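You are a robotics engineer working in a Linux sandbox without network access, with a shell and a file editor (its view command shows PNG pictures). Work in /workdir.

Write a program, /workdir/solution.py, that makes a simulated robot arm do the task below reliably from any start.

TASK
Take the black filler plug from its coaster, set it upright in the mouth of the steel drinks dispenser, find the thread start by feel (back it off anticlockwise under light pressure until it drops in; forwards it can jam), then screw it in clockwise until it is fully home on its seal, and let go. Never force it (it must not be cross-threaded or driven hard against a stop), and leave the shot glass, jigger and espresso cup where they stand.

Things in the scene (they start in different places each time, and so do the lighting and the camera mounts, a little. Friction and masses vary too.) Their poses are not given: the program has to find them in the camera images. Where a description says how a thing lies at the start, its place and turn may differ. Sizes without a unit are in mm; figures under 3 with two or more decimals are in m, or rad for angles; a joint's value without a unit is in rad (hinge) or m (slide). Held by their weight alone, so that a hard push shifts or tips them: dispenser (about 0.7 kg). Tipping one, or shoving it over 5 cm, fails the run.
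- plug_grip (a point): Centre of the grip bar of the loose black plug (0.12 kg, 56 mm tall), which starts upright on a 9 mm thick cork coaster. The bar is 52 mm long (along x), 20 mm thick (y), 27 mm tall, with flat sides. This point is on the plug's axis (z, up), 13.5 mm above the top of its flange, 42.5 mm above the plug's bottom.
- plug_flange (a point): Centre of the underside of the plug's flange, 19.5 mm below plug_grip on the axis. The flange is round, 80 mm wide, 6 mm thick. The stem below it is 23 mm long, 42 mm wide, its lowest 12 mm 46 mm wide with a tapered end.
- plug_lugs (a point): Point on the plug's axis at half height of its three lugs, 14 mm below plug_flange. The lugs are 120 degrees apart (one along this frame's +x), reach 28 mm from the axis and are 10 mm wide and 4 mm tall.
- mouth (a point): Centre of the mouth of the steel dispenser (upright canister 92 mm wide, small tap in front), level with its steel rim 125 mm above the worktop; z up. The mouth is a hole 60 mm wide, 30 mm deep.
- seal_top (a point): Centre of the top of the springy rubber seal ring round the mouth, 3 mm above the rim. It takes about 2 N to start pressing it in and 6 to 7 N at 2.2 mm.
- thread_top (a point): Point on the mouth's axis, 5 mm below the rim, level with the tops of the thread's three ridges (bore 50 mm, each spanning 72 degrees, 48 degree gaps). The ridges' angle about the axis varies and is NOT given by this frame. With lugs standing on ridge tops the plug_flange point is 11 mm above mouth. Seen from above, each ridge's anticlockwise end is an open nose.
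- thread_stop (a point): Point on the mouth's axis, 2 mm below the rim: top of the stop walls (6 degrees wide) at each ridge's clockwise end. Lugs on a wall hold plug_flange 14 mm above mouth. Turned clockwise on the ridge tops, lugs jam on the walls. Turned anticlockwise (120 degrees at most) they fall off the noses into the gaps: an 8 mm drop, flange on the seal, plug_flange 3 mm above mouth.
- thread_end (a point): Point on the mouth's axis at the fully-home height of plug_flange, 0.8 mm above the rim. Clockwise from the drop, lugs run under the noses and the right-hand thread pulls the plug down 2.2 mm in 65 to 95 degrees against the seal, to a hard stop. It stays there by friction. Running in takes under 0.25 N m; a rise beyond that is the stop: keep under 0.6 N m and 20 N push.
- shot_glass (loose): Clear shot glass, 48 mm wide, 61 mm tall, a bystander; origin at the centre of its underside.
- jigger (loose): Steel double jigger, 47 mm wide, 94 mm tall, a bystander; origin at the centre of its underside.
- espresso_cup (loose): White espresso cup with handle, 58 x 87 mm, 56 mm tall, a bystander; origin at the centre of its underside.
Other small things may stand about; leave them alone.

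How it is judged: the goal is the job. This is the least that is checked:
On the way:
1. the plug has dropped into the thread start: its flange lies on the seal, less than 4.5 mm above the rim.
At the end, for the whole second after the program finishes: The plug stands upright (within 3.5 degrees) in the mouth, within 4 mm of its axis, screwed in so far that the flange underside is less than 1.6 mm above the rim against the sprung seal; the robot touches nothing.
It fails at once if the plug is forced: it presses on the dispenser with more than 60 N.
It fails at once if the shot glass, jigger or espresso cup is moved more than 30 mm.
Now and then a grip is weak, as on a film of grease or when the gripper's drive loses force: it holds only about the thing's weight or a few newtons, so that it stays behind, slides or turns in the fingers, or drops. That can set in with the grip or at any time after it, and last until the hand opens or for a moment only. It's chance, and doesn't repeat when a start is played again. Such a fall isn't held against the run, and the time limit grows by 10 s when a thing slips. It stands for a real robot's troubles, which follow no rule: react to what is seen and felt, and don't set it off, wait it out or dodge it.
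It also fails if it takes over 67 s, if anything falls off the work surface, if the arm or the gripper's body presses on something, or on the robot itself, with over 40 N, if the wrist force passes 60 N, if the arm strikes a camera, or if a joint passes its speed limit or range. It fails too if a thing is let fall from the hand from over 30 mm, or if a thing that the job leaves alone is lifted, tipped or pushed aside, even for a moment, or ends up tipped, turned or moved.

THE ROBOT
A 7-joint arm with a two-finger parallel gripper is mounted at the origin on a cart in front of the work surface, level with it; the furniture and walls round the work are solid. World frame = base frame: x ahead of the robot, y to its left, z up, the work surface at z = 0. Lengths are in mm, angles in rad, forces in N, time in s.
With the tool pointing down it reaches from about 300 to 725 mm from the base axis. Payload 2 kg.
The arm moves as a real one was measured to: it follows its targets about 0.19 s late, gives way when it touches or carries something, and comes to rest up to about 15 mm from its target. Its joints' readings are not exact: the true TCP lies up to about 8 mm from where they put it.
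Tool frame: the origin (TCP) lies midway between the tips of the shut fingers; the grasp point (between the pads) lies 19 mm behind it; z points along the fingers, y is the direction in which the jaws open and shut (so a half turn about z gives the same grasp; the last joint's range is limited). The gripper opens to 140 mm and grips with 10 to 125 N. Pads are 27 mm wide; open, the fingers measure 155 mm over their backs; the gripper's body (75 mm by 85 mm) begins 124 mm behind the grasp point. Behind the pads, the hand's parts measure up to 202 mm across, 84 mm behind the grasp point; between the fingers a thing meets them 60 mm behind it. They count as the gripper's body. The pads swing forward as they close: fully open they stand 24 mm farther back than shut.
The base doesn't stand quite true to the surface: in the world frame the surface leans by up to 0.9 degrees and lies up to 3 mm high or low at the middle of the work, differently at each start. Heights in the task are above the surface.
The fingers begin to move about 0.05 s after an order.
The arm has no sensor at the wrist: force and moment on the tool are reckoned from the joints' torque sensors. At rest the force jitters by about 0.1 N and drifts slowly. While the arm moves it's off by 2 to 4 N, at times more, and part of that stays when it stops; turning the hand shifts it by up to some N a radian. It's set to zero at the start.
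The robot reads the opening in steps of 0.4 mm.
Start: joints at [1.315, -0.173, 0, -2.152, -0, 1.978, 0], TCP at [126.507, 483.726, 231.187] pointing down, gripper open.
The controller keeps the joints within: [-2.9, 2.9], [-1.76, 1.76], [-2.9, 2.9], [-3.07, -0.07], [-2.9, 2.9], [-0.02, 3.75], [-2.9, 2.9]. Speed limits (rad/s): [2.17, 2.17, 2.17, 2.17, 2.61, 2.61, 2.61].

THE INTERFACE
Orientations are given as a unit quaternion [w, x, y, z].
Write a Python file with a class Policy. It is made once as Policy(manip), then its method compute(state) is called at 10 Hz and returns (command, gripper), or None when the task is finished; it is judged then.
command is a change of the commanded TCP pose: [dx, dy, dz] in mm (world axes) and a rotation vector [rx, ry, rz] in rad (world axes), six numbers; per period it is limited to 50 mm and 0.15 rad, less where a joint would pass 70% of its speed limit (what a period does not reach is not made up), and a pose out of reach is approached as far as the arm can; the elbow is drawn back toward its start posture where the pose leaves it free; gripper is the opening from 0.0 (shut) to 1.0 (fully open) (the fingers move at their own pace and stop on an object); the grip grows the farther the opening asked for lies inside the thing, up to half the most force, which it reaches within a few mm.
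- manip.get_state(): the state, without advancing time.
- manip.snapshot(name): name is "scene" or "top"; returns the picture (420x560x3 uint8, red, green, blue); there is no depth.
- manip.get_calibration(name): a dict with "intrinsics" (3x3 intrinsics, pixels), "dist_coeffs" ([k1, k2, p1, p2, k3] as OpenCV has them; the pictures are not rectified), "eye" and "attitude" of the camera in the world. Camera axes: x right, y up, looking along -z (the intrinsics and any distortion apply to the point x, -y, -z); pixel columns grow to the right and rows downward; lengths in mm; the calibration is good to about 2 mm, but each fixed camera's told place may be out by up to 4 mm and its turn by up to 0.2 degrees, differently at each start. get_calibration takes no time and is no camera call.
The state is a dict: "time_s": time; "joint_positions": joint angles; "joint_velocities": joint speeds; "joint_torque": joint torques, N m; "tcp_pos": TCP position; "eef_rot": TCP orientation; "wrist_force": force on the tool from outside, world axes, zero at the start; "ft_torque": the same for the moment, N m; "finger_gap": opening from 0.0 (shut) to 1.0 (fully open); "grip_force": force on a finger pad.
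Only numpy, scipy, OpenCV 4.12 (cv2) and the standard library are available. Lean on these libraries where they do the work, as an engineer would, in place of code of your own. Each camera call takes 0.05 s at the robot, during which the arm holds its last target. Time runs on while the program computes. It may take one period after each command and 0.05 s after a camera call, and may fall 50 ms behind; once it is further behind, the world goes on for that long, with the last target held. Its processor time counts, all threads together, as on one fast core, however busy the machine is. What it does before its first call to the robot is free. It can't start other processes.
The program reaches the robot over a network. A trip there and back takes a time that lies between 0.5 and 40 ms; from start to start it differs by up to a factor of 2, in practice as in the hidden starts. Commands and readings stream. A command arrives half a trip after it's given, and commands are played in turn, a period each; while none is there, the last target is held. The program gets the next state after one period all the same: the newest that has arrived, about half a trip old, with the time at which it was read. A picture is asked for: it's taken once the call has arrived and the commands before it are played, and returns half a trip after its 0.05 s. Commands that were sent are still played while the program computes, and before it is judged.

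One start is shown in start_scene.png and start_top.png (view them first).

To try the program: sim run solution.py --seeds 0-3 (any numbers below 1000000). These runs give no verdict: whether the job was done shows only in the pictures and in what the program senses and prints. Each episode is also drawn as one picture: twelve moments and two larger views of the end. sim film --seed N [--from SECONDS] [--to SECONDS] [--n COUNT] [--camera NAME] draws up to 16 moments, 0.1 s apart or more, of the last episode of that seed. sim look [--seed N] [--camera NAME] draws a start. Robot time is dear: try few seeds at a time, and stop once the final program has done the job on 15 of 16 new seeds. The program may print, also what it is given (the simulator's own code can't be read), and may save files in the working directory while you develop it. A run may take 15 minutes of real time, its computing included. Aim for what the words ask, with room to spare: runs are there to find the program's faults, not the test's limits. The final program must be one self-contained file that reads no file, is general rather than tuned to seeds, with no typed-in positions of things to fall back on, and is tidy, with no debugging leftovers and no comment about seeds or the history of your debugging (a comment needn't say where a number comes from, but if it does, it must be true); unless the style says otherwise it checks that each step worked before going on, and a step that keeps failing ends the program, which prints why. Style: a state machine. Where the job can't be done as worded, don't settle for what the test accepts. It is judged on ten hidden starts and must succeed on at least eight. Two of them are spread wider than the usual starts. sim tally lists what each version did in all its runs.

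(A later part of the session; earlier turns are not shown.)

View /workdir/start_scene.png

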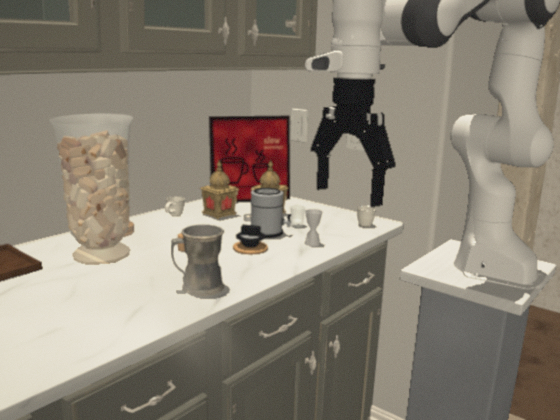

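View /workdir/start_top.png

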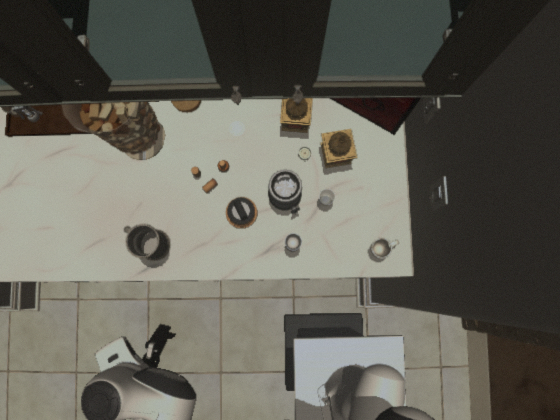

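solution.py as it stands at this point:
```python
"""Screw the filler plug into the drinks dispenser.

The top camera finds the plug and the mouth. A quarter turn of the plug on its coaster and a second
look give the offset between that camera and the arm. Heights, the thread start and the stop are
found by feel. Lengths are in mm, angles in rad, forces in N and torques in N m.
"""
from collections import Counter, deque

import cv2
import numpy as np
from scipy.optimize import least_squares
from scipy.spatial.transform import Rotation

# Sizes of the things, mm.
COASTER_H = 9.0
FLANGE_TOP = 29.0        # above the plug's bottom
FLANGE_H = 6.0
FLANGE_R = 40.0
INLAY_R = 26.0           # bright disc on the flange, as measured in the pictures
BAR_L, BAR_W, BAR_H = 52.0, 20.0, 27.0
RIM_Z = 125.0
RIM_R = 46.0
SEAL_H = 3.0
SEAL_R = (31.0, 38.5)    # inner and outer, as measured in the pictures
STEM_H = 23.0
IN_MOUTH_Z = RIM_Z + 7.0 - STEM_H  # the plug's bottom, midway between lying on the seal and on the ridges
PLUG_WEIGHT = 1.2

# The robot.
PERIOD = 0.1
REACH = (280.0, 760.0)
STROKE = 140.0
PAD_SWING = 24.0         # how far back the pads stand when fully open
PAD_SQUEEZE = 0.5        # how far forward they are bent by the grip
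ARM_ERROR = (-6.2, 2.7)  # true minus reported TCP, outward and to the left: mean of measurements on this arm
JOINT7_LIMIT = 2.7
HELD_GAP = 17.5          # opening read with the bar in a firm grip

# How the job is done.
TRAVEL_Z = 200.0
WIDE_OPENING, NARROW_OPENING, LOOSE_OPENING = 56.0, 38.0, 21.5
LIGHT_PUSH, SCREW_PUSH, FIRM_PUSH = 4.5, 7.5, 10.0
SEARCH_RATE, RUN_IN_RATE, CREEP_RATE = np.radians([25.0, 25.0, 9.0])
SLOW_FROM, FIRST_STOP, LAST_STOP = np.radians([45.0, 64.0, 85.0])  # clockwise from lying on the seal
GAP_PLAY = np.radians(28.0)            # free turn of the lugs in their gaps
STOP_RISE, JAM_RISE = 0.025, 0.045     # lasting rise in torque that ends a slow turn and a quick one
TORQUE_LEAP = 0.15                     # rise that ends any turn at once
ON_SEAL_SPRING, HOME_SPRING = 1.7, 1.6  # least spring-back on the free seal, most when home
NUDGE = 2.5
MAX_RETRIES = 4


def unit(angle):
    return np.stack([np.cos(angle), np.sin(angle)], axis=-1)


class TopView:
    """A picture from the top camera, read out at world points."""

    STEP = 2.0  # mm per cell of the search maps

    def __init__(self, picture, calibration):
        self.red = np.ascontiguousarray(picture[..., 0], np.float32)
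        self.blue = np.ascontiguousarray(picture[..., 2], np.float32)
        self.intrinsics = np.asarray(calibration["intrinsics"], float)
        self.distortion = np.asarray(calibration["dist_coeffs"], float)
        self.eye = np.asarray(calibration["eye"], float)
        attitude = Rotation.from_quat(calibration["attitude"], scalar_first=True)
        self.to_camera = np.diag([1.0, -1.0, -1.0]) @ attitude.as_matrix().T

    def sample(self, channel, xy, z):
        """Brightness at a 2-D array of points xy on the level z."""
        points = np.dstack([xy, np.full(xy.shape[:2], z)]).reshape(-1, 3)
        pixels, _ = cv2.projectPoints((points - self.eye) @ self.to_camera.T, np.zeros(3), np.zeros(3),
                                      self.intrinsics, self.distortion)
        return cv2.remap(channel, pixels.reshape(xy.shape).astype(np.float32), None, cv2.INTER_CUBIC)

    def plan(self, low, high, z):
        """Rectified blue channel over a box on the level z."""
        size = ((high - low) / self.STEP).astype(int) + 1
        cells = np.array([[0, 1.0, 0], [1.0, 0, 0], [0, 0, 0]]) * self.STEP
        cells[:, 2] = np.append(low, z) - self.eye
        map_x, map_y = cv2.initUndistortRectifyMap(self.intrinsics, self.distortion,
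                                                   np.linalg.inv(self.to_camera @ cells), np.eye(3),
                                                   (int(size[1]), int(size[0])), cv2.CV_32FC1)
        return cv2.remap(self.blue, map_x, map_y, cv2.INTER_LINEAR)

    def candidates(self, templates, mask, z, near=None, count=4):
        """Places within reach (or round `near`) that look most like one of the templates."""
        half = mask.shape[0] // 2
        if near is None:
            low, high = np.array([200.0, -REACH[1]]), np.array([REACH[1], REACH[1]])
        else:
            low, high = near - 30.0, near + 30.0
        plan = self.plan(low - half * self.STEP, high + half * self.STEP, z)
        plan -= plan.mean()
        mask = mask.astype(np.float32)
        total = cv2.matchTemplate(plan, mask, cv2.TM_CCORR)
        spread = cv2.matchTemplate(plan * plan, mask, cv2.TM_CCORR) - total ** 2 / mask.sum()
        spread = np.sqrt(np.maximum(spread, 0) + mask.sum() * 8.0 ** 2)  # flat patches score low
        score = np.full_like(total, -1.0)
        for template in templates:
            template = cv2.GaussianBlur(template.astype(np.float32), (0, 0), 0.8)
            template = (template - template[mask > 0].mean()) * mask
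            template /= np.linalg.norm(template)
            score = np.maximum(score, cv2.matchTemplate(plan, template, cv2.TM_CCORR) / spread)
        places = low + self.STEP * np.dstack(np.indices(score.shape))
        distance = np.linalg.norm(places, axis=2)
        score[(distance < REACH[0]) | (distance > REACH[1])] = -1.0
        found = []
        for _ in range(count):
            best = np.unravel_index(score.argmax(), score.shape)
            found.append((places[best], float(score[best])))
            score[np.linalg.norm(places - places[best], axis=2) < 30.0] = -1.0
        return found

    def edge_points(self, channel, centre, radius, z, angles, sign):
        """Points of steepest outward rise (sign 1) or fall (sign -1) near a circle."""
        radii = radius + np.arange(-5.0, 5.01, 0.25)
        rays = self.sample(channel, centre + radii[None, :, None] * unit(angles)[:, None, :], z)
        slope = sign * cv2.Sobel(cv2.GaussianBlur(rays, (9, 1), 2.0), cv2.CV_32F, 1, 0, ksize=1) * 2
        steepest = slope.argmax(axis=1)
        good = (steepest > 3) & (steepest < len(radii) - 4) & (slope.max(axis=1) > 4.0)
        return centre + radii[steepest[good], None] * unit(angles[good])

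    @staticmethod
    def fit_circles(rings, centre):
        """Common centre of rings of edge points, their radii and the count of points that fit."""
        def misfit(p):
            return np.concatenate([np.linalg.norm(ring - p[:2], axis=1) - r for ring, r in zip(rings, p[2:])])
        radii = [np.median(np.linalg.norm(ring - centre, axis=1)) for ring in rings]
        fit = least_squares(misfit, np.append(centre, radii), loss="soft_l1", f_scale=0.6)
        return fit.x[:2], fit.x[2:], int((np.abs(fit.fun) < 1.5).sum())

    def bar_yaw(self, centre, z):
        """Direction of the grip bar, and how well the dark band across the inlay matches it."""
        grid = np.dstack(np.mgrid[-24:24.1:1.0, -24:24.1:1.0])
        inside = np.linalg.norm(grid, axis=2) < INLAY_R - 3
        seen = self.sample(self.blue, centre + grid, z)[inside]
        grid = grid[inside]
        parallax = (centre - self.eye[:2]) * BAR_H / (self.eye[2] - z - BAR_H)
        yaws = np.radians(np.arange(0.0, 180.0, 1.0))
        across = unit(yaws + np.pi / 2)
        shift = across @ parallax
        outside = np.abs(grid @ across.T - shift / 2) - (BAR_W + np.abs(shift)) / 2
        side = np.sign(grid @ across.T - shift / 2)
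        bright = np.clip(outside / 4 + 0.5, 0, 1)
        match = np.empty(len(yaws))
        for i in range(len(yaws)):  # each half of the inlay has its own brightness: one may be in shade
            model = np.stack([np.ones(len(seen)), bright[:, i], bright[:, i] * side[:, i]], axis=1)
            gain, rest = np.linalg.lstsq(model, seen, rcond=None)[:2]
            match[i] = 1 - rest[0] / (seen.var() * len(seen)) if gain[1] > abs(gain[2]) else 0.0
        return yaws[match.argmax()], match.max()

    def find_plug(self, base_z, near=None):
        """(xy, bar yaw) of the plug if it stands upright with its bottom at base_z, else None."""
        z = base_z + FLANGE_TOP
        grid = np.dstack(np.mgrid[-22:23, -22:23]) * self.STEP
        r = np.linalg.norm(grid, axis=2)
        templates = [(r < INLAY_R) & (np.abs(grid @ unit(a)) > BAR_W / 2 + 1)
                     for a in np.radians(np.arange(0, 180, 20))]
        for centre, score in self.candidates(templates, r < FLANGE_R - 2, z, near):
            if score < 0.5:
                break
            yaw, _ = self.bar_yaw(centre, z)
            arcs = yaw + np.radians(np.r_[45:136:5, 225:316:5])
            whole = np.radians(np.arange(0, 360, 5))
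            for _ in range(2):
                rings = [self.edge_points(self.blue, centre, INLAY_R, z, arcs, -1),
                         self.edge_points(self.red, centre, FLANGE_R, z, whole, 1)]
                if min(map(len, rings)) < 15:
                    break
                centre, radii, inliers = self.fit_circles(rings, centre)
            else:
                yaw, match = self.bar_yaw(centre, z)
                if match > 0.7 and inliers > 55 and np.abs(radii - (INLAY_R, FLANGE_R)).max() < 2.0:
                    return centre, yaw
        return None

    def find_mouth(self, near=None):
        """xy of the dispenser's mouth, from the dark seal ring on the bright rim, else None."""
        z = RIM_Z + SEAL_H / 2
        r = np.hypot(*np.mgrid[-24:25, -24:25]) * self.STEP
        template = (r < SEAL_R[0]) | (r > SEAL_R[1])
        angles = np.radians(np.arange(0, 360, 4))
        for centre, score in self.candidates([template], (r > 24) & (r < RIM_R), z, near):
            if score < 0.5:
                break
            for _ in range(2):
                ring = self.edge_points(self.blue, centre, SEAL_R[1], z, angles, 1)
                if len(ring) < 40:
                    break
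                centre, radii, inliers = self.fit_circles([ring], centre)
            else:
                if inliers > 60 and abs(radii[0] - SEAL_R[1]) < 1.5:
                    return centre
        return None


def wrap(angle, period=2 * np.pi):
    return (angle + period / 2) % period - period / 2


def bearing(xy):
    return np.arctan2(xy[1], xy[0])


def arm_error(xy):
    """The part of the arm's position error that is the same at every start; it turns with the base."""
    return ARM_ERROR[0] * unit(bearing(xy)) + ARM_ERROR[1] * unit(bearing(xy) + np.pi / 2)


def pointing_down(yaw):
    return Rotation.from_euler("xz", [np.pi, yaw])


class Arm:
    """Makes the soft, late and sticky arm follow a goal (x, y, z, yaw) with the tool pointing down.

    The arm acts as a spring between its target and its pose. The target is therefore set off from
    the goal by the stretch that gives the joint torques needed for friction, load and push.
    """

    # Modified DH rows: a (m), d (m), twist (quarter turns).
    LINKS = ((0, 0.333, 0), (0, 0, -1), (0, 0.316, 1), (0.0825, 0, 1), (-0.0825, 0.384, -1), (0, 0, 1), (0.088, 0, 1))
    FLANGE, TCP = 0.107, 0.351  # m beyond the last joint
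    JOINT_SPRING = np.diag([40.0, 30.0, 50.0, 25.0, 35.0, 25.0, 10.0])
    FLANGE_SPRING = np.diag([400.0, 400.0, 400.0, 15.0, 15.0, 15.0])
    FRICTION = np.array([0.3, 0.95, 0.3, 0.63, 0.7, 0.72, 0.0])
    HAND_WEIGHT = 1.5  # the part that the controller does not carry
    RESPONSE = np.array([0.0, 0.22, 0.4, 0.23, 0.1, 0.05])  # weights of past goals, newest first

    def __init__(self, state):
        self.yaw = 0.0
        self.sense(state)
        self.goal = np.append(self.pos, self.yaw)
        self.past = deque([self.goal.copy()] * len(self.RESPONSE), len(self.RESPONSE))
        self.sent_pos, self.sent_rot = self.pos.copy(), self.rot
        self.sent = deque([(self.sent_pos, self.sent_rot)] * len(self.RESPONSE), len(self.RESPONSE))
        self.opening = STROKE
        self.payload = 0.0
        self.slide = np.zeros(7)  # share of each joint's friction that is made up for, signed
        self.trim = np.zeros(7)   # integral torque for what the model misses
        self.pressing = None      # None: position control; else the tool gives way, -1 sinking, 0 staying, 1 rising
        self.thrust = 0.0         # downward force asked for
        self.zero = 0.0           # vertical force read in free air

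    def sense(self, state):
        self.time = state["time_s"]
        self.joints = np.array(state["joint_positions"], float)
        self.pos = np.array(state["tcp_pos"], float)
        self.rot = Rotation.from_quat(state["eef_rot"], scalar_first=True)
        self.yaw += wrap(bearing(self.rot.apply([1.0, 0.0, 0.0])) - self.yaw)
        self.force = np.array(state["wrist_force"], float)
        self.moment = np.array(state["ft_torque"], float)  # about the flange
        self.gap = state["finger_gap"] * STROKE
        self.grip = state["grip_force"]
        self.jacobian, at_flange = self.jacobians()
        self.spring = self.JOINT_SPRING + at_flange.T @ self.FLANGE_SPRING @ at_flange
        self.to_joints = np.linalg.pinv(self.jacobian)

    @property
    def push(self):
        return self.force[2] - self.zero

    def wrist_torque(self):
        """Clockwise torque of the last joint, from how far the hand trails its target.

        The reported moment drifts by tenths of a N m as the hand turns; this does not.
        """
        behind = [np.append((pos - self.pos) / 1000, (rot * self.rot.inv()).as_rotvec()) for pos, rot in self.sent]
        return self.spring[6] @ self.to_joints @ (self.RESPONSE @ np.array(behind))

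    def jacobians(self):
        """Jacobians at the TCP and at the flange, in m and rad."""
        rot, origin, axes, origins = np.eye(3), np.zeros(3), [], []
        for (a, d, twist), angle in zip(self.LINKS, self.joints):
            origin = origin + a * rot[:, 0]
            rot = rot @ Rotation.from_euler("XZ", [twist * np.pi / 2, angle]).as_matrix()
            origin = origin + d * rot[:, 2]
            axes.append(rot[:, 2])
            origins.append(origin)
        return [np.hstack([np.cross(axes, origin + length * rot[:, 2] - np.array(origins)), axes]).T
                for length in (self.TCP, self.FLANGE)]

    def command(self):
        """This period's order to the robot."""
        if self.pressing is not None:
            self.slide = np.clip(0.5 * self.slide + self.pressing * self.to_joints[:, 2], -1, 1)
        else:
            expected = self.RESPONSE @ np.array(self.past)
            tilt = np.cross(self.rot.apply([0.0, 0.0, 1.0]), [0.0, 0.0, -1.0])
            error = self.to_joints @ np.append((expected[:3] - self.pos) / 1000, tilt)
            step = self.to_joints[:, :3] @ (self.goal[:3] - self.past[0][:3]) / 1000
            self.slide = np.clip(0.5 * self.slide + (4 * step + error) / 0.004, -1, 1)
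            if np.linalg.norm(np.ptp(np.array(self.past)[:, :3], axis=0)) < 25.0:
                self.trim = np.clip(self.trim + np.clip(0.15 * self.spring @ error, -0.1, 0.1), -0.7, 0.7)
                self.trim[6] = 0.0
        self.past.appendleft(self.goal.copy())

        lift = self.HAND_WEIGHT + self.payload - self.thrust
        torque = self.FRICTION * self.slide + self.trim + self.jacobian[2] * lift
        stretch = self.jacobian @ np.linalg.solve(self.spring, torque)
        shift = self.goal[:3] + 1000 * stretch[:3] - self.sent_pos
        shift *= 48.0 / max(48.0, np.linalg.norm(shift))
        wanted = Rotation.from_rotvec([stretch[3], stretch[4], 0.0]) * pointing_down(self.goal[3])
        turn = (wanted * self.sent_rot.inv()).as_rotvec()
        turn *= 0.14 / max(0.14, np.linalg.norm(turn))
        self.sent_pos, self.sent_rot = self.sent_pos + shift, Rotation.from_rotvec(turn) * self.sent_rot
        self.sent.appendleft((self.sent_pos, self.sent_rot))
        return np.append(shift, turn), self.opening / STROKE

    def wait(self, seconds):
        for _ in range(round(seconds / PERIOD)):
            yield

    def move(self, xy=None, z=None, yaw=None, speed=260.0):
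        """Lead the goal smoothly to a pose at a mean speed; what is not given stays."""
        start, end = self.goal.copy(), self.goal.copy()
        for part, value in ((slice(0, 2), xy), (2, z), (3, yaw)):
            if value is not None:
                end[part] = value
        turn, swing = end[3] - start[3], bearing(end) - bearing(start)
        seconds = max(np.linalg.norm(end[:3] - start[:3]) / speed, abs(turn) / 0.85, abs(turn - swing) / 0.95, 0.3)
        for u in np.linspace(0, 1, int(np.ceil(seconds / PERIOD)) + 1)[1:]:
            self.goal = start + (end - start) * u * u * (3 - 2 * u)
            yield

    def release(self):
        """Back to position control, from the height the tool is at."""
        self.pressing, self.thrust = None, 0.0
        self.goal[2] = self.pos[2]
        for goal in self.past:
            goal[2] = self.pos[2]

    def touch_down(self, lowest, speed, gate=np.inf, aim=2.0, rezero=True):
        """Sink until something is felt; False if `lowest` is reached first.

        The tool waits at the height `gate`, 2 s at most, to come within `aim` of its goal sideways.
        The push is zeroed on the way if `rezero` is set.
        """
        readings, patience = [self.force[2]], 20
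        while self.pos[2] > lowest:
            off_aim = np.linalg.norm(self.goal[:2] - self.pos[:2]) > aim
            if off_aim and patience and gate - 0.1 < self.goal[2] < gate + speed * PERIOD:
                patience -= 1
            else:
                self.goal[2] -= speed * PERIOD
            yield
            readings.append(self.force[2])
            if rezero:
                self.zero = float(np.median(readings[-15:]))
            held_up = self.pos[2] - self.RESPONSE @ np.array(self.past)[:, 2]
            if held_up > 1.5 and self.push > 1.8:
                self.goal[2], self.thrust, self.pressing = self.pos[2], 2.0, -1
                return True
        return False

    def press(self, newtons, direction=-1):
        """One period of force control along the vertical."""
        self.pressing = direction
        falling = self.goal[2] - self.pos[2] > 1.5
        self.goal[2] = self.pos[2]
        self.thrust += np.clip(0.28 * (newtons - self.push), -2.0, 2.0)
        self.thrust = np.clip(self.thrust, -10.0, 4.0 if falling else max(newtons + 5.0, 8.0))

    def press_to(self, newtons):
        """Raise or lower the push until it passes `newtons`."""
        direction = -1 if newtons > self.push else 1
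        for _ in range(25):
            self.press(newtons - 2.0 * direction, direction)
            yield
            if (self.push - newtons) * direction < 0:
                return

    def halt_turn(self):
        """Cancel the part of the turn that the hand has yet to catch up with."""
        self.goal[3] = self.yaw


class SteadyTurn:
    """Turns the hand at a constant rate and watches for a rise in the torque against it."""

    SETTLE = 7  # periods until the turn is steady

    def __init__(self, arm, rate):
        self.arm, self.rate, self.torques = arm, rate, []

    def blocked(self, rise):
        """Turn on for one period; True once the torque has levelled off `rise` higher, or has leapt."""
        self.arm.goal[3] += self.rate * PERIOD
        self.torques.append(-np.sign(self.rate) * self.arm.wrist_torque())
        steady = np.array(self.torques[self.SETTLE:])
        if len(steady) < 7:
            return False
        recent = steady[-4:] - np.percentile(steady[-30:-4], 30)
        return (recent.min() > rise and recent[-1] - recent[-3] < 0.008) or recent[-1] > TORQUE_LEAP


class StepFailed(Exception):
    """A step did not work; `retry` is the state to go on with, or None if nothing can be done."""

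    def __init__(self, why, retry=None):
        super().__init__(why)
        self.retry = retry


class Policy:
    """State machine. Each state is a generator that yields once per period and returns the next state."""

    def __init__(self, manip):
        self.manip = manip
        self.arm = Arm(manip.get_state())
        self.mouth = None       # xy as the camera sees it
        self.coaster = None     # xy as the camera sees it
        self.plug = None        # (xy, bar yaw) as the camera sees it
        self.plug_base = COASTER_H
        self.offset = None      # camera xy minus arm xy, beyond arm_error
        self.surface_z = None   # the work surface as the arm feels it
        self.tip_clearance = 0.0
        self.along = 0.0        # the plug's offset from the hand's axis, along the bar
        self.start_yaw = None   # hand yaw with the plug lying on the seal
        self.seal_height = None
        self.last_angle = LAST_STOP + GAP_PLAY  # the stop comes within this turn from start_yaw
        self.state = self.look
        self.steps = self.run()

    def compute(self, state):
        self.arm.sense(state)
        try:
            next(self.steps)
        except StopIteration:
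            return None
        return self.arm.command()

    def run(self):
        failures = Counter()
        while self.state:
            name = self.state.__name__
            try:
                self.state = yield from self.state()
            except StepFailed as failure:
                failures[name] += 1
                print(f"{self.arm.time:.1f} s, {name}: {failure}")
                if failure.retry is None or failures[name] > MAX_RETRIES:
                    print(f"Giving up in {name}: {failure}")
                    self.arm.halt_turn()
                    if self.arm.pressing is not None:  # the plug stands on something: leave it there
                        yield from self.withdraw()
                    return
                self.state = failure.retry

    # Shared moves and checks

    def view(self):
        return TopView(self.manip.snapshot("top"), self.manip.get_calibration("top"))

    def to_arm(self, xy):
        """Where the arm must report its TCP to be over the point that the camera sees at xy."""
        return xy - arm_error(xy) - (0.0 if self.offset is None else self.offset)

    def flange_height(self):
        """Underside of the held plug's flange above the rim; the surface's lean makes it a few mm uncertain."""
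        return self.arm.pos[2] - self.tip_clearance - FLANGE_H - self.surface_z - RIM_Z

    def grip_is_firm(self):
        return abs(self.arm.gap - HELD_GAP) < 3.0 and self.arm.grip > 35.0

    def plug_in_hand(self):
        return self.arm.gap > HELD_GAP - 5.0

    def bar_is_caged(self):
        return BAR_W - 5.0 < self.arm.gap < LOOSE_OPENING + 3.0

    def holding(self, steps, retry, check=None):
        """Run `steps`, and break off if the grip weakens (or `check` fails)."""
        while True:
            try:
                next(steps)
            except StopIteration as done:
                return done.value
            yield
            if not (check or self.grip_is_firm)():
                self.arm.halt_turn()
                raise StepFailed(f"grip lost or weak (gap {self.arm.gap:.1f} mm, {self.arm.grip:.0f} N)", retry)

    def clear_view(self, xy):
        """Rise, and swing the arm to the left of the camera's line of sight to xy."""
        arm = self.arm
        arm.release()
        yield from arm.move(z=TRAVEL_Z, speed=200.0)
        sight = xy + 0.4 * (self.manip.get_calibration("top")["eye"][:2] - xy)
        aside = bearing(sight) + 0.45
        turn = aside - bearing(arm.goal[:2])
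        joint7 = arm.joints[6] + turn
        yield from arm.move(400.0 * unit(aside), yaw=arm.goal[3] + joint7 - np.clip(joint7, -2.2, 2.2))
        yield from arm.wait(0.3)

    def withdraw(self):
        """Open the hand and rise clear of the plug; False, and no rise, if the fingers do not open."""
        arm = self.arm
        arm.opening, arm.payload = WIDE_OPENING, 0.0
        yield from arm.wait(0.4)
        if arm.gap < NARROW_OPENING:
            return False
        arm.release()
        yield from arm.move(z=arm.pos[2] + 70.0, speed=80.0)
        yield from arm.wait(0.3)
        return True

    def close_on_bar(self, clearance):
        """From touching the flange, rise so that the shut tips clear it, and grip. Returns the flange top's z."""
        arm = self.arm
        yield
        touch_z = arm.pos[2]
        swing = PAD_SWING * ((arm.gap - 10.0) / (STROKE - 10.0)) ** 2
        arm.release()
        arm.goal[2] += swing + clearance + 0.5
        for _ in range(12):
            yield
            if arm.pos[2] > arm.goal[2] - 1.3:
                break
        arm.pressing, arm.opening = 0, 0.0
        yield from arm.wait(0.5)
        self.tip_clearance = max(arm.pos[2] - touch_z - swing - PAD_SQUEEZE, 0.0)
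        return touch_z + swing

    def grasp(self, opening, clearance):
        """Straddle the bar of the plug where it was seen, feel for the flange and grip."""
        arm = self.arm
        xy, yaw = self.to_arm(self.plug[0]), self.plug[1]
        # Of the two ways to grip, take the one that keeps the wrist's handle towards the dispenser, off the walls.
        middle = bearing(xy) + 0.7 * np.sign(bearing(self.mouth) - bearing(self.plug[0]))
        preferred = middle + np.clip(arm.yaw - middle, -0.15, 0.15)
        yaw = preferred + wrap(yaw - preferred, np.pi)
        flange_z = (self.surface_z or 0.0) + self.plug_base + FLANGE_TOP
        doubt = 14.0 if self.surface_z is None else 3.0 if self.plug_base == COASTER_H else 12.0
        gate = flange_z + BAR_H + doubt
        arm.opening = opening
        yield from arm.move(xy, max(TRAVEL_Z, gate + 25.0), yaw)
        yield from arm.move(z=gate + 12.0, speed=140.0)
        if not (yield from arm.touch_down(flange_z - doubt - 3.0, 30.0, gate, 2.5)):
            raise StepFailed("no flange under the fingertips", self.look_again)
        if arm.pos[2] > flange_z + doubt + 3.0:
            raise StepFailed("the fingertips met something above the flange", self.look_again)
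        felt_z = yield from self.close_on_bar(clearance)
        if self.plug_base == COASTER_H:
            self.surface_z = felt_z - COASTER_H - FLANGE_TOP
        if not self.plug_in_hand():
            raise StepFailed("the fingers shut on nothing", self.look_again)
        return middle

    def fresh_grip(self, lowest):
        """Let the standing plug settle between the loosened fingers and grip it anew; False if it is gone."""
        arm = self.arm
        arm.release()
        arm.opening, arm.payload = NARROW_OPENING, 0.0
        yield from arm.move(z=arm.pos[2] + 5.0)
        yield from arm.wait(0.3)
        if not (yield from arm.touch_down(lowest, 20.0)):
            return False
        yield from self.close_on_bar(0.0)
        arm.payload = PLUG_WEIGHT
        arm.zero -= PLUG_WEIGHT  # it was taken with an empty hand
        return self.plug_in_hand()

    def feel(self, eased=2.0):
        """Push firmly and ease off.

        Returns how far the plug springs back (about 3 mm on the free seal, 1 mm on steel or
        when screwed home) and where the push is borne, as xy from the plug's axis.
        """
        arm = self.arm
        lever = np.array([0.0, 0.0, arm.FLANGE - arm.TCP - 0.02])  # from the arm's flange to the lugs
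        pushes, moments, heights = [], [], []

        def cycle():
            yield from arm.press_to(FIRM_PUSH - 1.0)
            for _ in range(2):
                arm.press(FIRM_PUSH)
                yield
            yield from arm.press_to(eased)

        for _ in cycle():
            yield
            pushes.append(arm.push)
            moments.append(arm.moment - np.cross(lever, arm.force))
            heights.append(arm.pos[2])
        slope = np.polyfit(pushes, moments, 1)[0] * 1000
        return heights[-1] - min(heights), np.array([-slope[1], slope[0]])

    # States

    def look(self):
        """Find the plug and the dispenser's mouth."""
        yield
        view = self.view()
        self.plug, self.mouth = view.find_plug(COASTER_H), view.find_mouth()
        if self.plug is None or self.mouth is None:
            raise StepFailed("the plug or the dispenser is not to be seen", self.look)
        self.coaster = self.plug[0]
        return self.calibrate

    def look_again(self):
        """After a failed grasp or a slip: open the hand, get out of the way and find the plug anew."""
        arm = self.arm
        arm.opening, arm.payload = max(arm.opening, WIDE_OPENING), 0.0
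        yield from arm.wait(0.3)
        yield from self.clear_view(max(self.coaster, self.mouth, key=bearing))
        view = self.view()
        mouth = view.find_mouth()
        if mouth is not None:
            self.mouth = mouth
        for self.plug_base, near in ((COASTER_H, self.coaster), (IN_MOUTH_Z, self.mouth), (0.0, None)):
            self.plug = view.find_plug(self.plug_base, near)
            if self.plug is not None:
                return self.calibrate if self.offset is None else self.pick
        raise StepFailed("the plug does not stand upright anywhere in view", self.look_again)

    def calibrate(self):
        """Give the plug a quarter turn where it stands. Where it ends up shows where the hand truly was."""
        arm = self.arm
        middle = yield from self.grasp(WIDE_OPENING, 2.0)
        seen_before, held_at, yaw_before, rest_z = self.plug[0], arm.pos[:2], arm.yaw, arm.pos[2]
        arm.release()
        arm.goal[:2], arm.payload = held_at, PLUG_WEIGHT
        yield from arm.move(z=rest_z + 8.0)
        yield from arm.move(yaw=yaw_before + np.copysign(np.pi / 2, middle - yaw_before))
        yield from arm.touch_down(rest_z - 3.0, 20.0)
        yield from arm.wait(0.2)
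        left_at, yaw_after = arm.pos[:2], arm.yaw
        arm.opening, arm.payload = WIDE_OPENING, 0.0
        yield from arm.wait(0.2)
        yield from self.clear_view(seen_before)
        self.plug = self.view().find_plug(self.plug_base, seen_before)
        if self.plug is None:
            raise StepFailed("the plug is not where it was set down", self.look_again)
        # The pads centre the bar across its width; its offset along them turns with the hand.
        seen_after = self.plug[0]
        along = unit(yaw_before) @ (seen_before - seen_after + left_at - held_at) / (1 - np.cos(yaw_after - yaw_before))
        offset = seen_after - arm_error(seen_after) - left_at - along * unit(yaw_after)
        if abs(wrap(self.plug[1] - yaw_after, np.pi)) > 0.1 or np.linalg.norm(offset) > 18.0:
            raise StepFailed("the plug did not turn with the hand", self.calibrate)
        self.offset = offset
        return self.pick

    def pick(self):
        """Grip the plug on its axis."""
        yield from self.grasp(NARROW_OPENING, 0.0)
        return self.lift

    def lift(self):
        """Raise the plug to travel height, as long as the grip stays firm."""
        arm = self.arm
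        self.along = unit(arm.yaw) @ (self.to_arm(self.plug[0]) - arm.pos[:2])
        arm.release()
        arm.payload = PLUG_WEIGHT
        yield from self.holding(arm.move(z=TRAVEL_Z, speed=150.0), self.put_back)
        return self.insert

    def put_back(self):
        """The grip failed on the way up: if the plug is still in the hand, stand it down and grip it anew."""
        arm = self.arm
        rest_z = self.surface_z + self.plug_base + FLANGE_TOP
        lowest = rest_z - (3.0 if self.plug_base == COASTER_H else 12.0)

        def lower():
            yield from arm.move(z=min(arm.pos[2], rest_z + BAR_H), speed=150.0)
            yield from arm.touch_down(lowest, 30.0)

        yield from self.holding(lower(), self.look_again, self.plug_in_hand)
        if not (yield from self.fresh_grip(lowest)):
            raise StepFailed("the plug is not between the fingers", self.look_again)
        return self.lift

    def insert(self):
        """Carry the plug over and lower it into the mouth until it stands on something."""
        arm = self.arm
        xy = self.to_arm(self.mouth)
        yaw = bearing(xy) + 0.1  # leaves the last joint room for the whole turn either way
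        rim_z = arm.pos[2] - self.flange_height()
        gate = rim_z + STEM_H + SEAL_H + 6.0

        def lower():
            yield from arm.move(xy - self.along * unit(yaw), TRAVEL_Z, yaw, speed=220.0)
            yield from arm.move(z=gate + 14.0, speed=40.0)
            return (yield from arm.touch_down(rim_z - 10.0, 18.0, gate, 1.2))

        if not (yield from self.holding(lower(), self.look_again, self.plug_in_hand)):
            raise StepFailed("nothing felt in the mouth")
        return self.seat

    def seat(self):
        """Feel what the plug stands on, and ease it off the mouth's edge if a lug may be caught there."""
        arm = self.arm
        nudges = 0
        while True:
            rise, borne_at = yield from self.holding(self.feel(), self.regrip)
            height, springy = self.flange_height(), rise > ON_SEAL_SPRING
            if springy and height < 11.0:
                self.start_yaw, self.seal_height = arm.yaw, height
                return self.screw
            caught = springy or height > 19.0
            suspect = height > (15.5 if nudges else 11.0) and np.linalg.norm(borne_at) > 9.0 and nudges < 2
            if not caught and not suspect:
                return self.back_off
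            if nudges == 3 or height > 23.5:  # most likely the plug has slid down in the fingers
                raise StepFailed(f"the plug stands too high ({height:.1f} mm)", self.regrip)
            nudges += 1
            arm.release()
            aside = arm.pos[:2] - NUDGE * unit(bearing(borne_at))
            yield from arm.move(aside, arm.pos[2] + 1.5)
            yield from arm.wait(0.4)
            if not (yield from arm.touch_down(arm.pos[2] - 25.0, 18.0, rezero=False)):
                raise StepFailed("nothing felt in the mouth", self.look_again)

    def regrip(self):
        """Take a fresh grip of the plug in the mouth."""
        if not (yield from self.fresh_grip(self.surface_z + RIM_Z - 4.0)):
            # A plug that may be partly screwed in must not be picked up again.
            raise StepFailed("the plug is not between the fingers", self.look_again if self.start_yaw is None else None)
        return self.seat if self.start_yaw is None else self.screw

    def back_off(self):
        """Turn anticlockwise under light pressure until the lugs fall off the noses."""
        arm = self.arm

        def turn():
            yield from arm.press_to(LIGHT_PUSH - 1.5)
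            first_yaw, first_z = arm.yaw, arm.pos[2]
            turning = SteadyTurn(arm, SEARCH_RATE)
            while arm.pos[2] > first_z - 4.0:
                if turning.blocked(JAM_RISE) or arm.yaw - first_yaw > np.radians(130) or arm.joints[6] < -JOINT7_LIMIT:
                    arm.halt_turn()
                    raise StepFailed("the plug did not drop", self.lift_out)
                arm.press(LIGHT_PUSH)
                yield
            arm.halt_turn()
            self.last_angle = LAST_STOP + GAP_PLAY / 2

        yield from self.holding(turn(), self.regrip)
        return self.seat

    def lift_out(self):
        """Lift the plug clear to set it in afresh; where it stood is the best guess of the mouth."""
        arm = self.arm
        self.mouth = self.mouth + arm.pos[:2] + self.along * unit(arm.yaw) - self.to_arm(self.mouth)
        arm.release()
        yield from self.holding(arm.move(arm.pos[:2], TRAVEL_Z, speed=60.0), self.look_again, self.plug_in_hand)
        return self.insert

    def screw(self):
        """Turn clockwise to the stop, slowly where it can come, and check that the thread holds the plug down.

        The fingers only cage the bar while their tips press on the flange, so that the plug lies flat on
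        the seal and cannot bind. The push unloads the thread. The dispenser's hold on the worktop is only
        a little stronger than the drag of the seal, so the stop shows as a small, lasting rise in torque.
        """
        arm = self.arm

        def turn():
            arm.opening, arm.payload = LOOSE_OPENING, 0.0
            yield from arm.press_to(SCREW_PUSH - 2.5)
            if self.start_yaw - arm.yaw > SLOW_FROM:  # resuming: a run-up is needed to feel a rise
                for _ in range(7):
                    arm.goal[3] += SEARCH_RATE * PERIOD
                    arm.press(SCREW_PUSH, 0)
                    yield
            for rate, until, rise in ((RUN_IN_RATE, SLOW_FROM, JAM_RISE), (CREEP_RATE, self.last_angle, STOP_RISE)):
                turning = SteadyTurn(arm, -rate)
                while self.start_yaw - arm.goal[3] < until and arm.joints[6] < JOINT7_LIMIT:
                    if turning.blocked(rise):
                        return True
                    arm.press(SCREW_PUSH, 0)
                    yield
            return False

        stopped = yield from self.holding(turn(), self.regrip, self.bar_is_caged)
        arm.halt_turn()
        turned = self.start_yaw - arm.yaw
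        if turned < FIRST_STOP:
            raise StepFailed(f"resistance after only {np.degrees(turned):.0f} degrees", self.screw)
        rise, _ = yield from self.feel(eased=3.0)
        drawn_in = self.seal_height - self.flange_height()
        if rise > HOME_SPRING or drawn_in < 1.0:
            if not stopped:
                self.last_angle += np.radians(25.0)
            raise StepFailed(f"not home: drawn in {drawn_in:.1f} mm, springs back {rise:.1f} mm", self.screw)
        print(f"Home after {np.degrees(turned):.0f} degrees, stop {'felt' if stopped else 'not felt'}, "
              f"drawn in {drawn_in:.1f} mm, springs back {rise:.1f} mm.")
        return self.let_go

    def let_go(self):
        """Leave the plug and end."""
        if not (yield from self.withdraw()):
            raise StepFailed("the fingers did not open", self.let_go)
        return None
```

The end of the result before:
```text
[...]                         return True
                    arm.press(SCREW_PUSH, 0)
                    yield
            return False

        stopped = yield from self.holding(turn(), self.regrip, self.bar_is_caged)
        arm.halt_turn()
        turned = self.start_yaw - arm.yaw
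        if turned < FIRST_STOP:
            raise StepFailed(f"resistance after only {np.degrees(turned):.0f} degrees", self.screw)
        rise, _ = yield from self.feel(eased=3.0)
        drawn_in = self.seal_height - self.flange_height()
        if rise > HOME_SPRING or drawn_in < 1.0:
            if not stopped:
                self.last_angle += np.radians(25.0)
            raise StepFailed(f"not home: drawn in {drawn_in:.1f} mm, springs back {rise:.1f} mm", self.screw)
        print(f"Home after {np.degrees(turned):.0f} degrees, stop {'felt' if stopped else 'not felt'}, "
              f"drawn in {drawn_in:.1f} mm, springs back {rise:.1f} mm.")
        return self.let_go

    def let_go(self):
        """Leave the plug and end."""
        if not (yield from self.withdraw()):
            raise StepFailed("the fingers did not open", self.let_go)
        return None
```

```bash
cd /workdir; python3 - <<'E'
exec(open('/workdir/ed.py').read())
rep("BAR_L, BAR_W, BAR_H = 52.0, 20.0, 27.0","BAR_W, BAR_H = 20.0, 27.0")
rep("The part of the arm's position error that is the same at every start; it turns with the base.","The arm's mean position error at xy; it turns with the base.")
rep("take the one that keeps the wrist's handle towards the dispenser, off the walls.","take the one that heads more towards the dispenser's side of the work.")
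rep('''            caught = springy''','''            # Lugs hold the flange at 19 mm on the seal, 16 on the rim, 14 on a wall and 11 on the ridges.
            caught = springy''')
rep("def release(self):","def resume(self):");s=s.replace("arm.release()","arm.resume()")
save()
E
sim run solution.py --seeds 1000-1007 | tee final1.log | grep -v drawn,
```

```text
seed 1000: ran (36.5 s, 0.12 s of it while the program computed)
  peaks (forces smoothed over 0.04 s; joint_speed as a share of its limit): {'wrist_N': 9.79, 'joint_speed': 0.47}
  printed:
    Home after 76 degrees, stop felt, drawn in 3.0 mm, springs back 1.2 mm.
seed 1001: ran (37.0 s, 0.13 s of it while the program computed)
  peaks (forces smoothed over 0.04 s; joint_speed as a share of its limit): {'wrist_N': 12.72, 'joint_speed': 0.47}
  printed:
    Home after 76 degrees, stop felt, drawn in 2.5 mm, springs back 1.1 mm.
seed 1002: ran (40.43 s, 0.25 s of it while the program computed)
  peaks (forces smoothed over 0.04 s; joint_speed as a share of its limit): {'wrist_N': 11.23, 'joint_speed': 0.47}
  printed:
    Home after 75 degrees, stop felt, drawn in 2.7 mm, springs back 1.1 mm.
seed 1003: ran (37.03 s, 0.17 s of it while the program computed)
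  peaks (forces smoothed over 0.04 s; joint_speed as a share of its limit): {'wrist_N': 10.06, 'joint_speed': 0.5}
  printed:
    Home after 79 degrees, stop felt, drawn in 2.9 mm, springs back 1.0 mm.
seed 1004: ran (34.36 s, 0.08 s of it while the program computed)
  peaks (forces smoothed over 0.04 s; joint_speed as a share of its limit): {'wrist_N': 10.6, 'joint_speed': 0.47}
  printed:
    Home after 75 degrees, stop felt, drawn in 2.3 mm, springs back 1.0 mm.
seed 1005: ran (38.19 s, 0.12 s of it while the program computed)
  peaks (forces smoothed over 0.04 s; joint_speed as a share of its limit): {'wrist_N': 12.07, 'joint_speed': 0.47}
  printed:
    Home after 73 degrees, stop felt, drawn in 3.0 mm, springs back 1.2 mm.
seed 1006: ran (38.83 s, 0.18 s of it while the program computed)
  peaks (forces smoothed over 0.04 s; joint_speed as a share of its limit): {'wrist_N': 10.42, 'joint_speed': 0.52}
  printed:
    Home after 77 degrees, stop felt, drawn in 2.9 mm, springs back 1.0 mm.
seed 1007: ran (39.09 s, 0.11 s of it while the program computed)
  peaks (forces smoothed over 0.04 s; joint_speed as a share of its limit): {'wrist_N': 10.39, 'joint_speed': 0.47}
  printed:
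    Home after 73 degrees, stop felt, drawn in 3.3 mm, springs back 1.2 mm.
8 run
```

```bash
cd /workdir; sim run solution.py --seeds 1008-1015 | tee final2.log | grep -v drawn,; python3 - <<'E'
import re,cv2,numpy as np
P=re.findall(r'seed (\d+) drawn, picture: (\S+)',open('final1.log').read()+open('final2.log').read())
T=[];S=[]
for s,p in P:
    im=cv2.imread(p);a=im[675:][120:340,600+150:600+450].copy();b=im[675:][120:320,130:450]
    a=cv2.resize(a,None,fx=1.6,fy=1.6,interpolation=cv2.INTER_CUBIC);cv2.putText(a,s,(4,20),0,.7,(0,255,255),2);S.append(a)
cv2.imwrite('z.png',np.vstack([np.hstack(S[i:i+4]) for i in range(0,16,4)]))
E
```

View /workdir/z.png

```text
seed 1008: ran (38.77 s, 0.19 s of it while the program computed)
  peaks (forces smoothed over 0.04 s; joint_speed as a share of its limit): {'wrist_N': 12.92, 'joint_speed': 0.5}
  printed:
    Home after 81 degrees, stop felt, drawn in 3.9 mm, springs back 1.2 mm.
seed 1009: ran (39.33 s, 0.15 s of it while the program computed)
  peaks (forces smoothed over 0.04 s; joint_speed as a share of its limit): {'wrist_N': 12.02, 'joint_speed': 0.47}
  printed:
    Home after 75 degrees, stop felt, drawn in 3.4 mm, springs back 1.0 mm.
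seed 1010: ran (39.03 s, 0.14 s of it while the program computed)
  peaks (forces smoothed over 0.04 s; joint_speed as a share of its limit): {'wrist_N': 10.62, 'joint_speed': 0.54}
  printed:
    Home after 76 degrees, stop felt, drawn in 2.9 mm, springs back 1.1 mm.
seed 1011: ran (43.99 s, 0.15 s of it while the program computed)
  peaks (forces smoothed over 0.04 s; joint_speed as a share of its limit): {'wrist_N': 12.58, 'joint_speed': 0.48}
  printed:
    Home after 77 degrees, stop felt, drawn in 3.2 mm, springs back 1.0 mm.
seed 1012: ran (41.69 s, 0.14 s of it while the program computed)
  peaks (forces smoothed over 0.04 s; joint_speed as a share of its limit): {'wrist_N': 12.17, 'joint_speed': 0.47}
  printed:
    Home after 74 degrees, stop felt, drawn in 2.0 mm, springs back 1.1 mm.
seed 1013: ran (36.95 s, 0.11 s of it while the program computed)
  peaks (forces smoothed over 0.04 s; joint_speed as a share of its limit): {'wrist_N': 12.01, 'joint_speed': 0.47}
  printed:
    Home after 97 degrees, stop felt, drawn in 1.6 mm, springs back 1.0 mm.
seed 1014: ran (41.06 s, 0.11 s of it while the program computed)
  peaks (forces smoothed over 0.04 s; joint_speed as a share of its limit): {'wrist_N': 11.23, 'joint_speed': 0.47}
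  printed:
    17.2 s, lift: grip lost or weak (gap 18.9 mm, 31 N)
    Home after 85 degrees, stop felt, drawn in 3.0 mm, springs back 1.1 mm.
seed 1015: ran (41.95 s, 0.17 s of it while the program computed)
  peaks (forces smoothed over 0.04 s; joint_speed as a share of its limit): {'wrist_N': 10.16, 'joint_speed': 0.53}
  printed:
    Home after 92 degrees, stop felt, drawn in 3.5 mm, springs back 1.2 mm.
8 run
```

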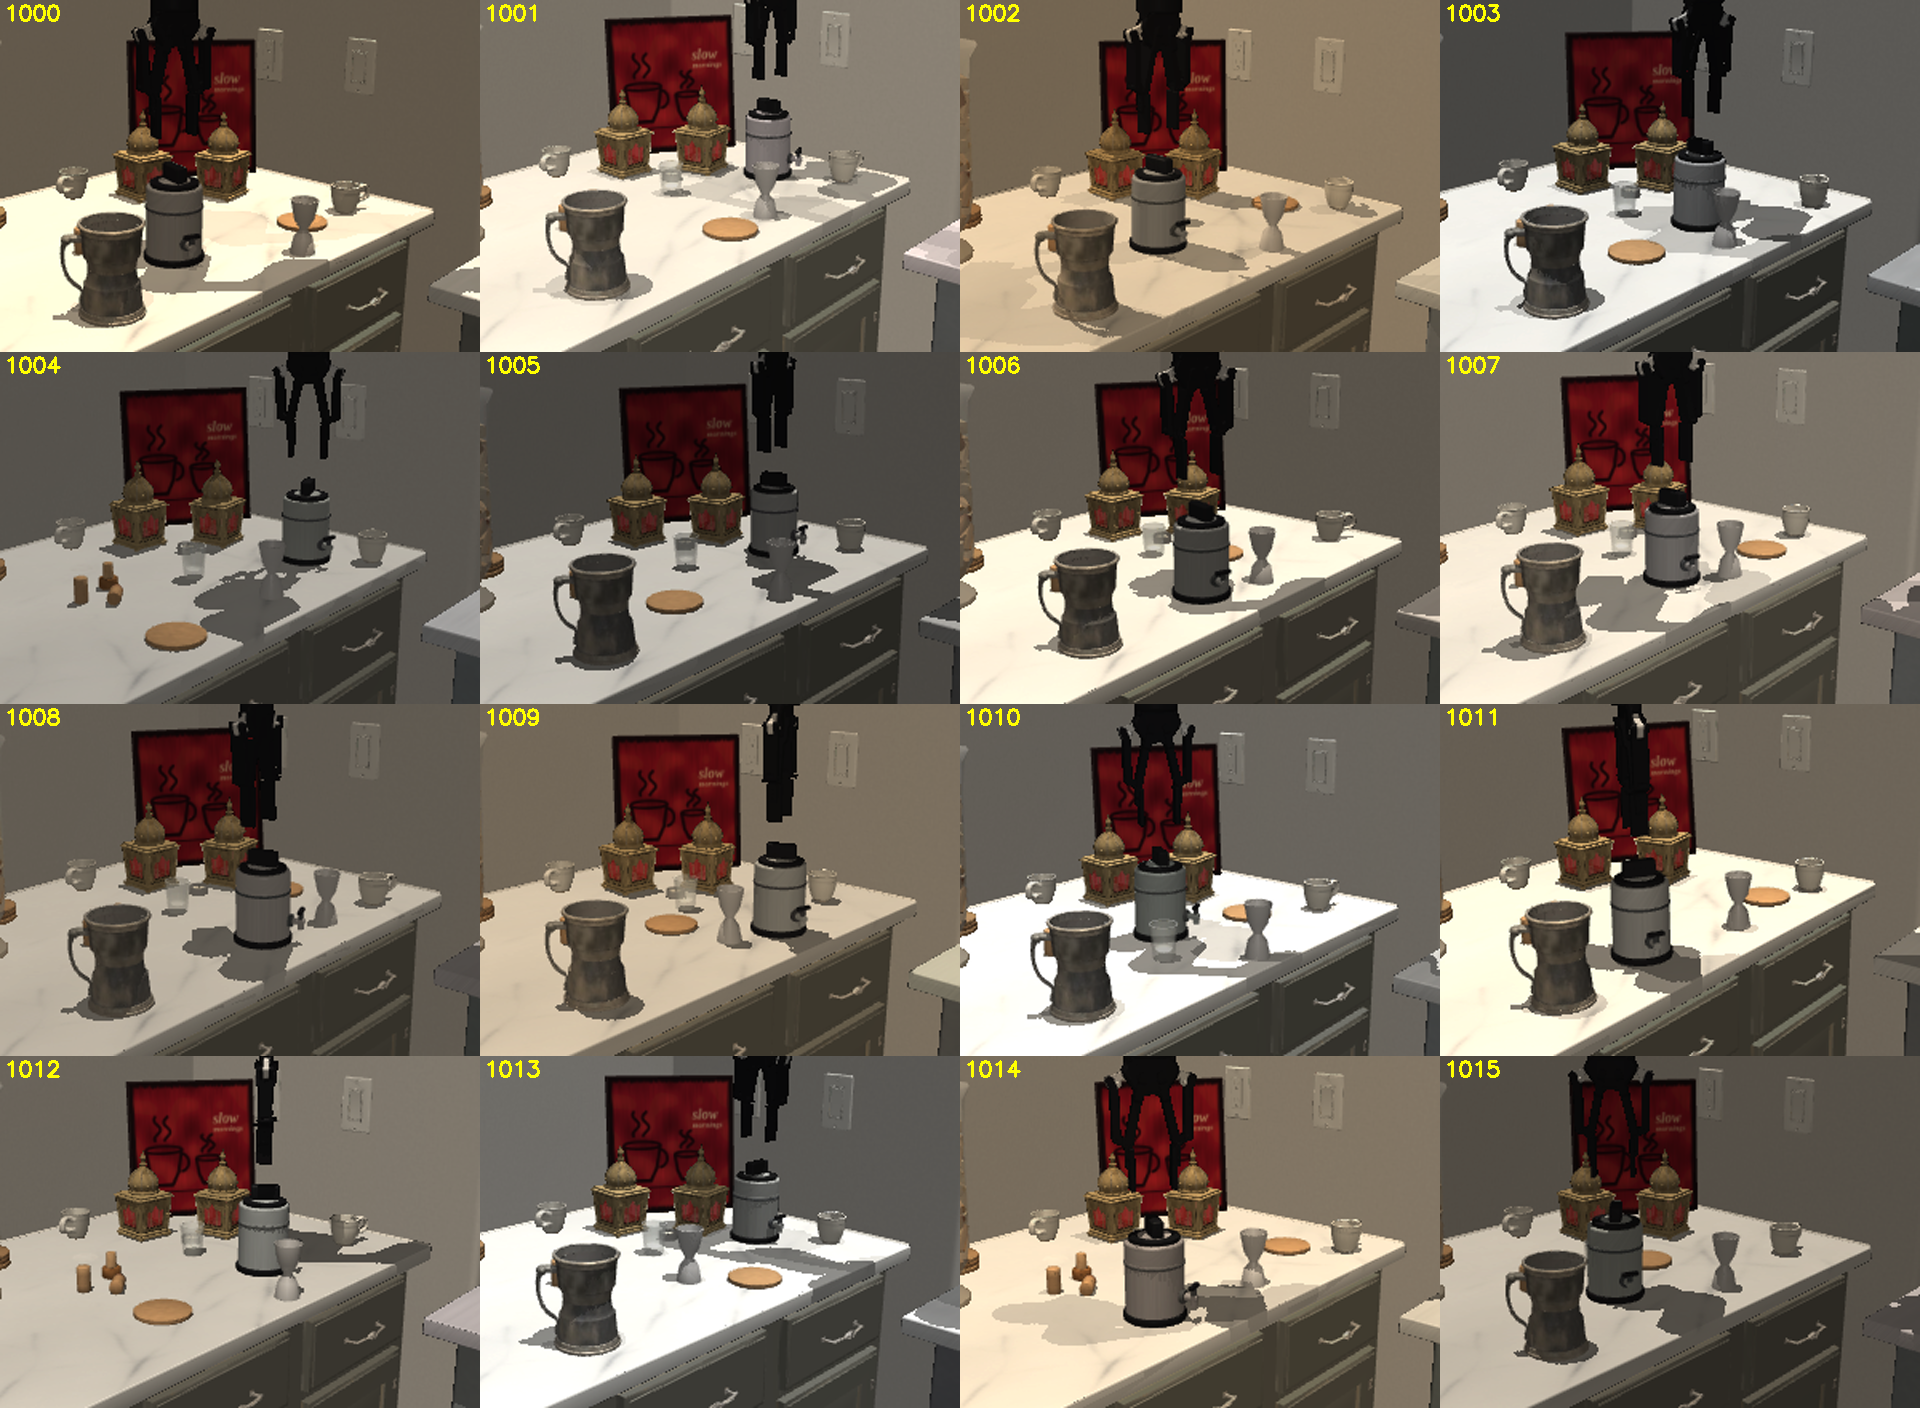

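```bash
cd /workdir; python3 - <<'E'
import pickle,numpy as np,cv2
T=[]
for s in(111,112,113,114,20,22):
    I=pickle.load(open(f'logs/{s}.pkl.im','rb'));a,b=I[0]['red'],I[-1]['red']
    T.append(cv2.resize(np.dstack([a,a,b])[110:290,120:420],None,fx=2.1,fy=2.1,interpolation=cv2.INTER_CUBIC))
cv2.imwrite('z.png',np.vstack([np.hstack(T[:3]),np.hstack(T[3:])]).clip(0,255).astype(np.uint8))
E
sim tally solution.py | tail -8; grep -nE 'DBG|seed|open\(' solution.py; wc -l solution.py
```

View /workdir/z.png

```text
version 11, dev.py: 4 runs, on seeds 111-114; peak wrist force 12 N, highest fall 0 mm, largest shift of a thing to be left alone 0 mm
version 12, dev.py: 4 runs, on seeds 111-114; peak wrist force 12 N, highest fall 0 mm, largest shift of a thing to be left alone 0 mm
version 13, dev.py: 4 runs, on seeds 20-23; peak wrist force 0 N, highest fall 0 mm, largest shift of a thing to be left alone 0 mm
version 14, dev.py: 1 runs, on seeds 20; peak wrist force 11 N, highest fall 0 mm, largest shift of a thing to be left alone 0 mm
version 15, dev.py: 1 runs, on seeds 21; peak wrist force 12 N, highest fall 0 mm, largest shift of a thing to be left alone 0 mm
version 16, dev.py: 1 runs, on seeds 22; peak wrist force 11 N, highest fall 0 mm, largest shift of a thing to be left alone 0 mm
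version 17, dev.py: 1 runs, on seeds 23; peak wrist force 8 N, highest fall 115 mm, largest shift of a thing to be left alone 27 mm
version 18, solution.py as it stands: 16 runs, on seeds 1000-1015; peak wrist force 13 N, highest fall 0 mm, largest shift of a thing to be left alone 0 mm
798 solution.py
```

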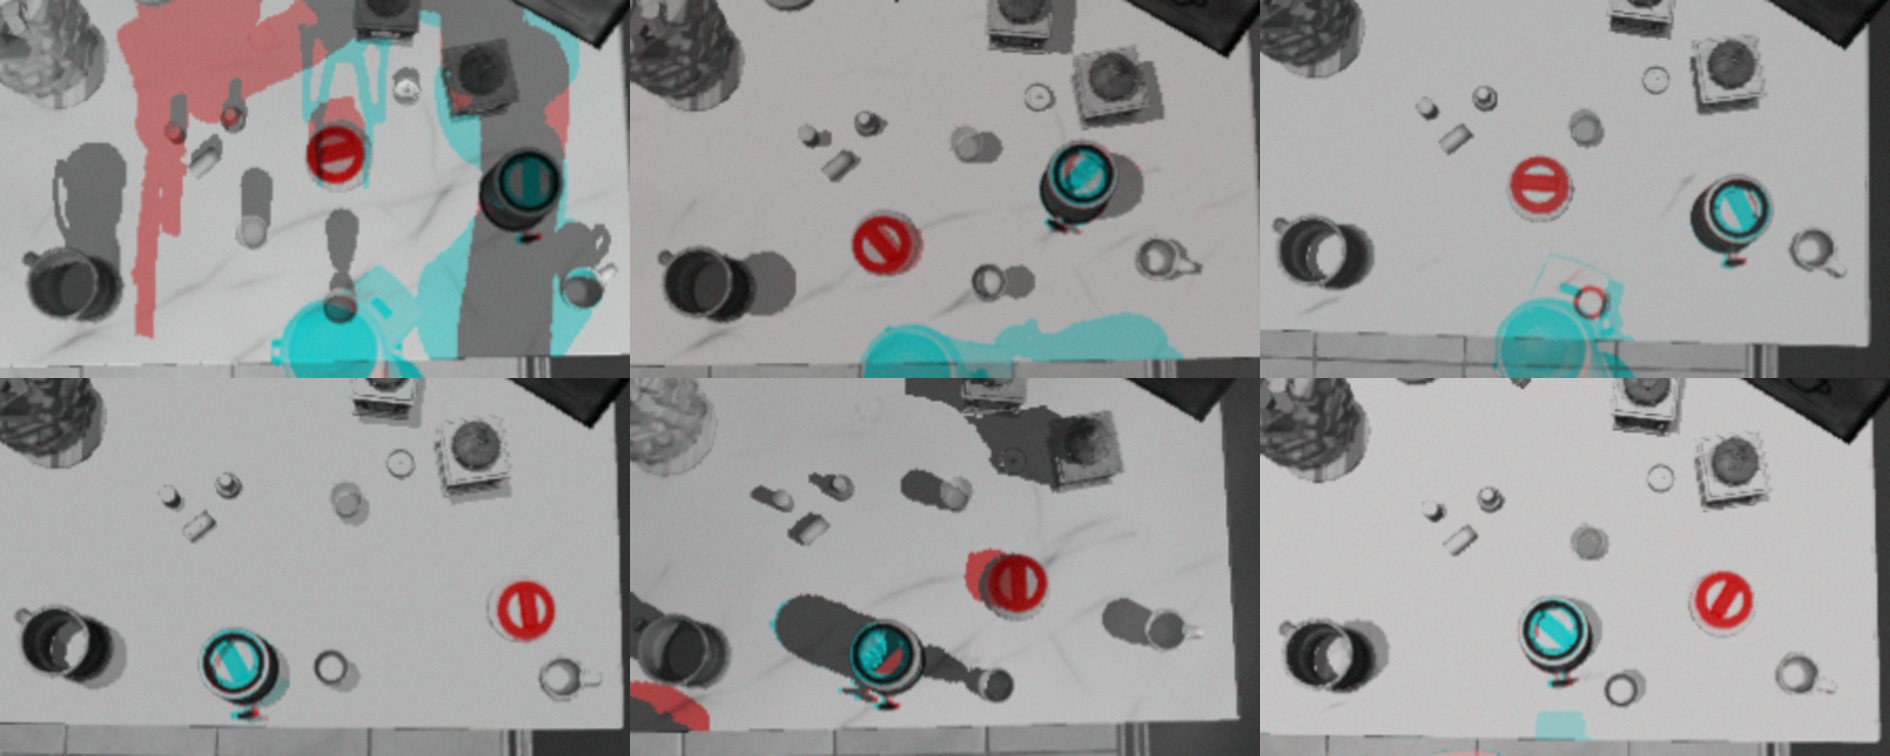

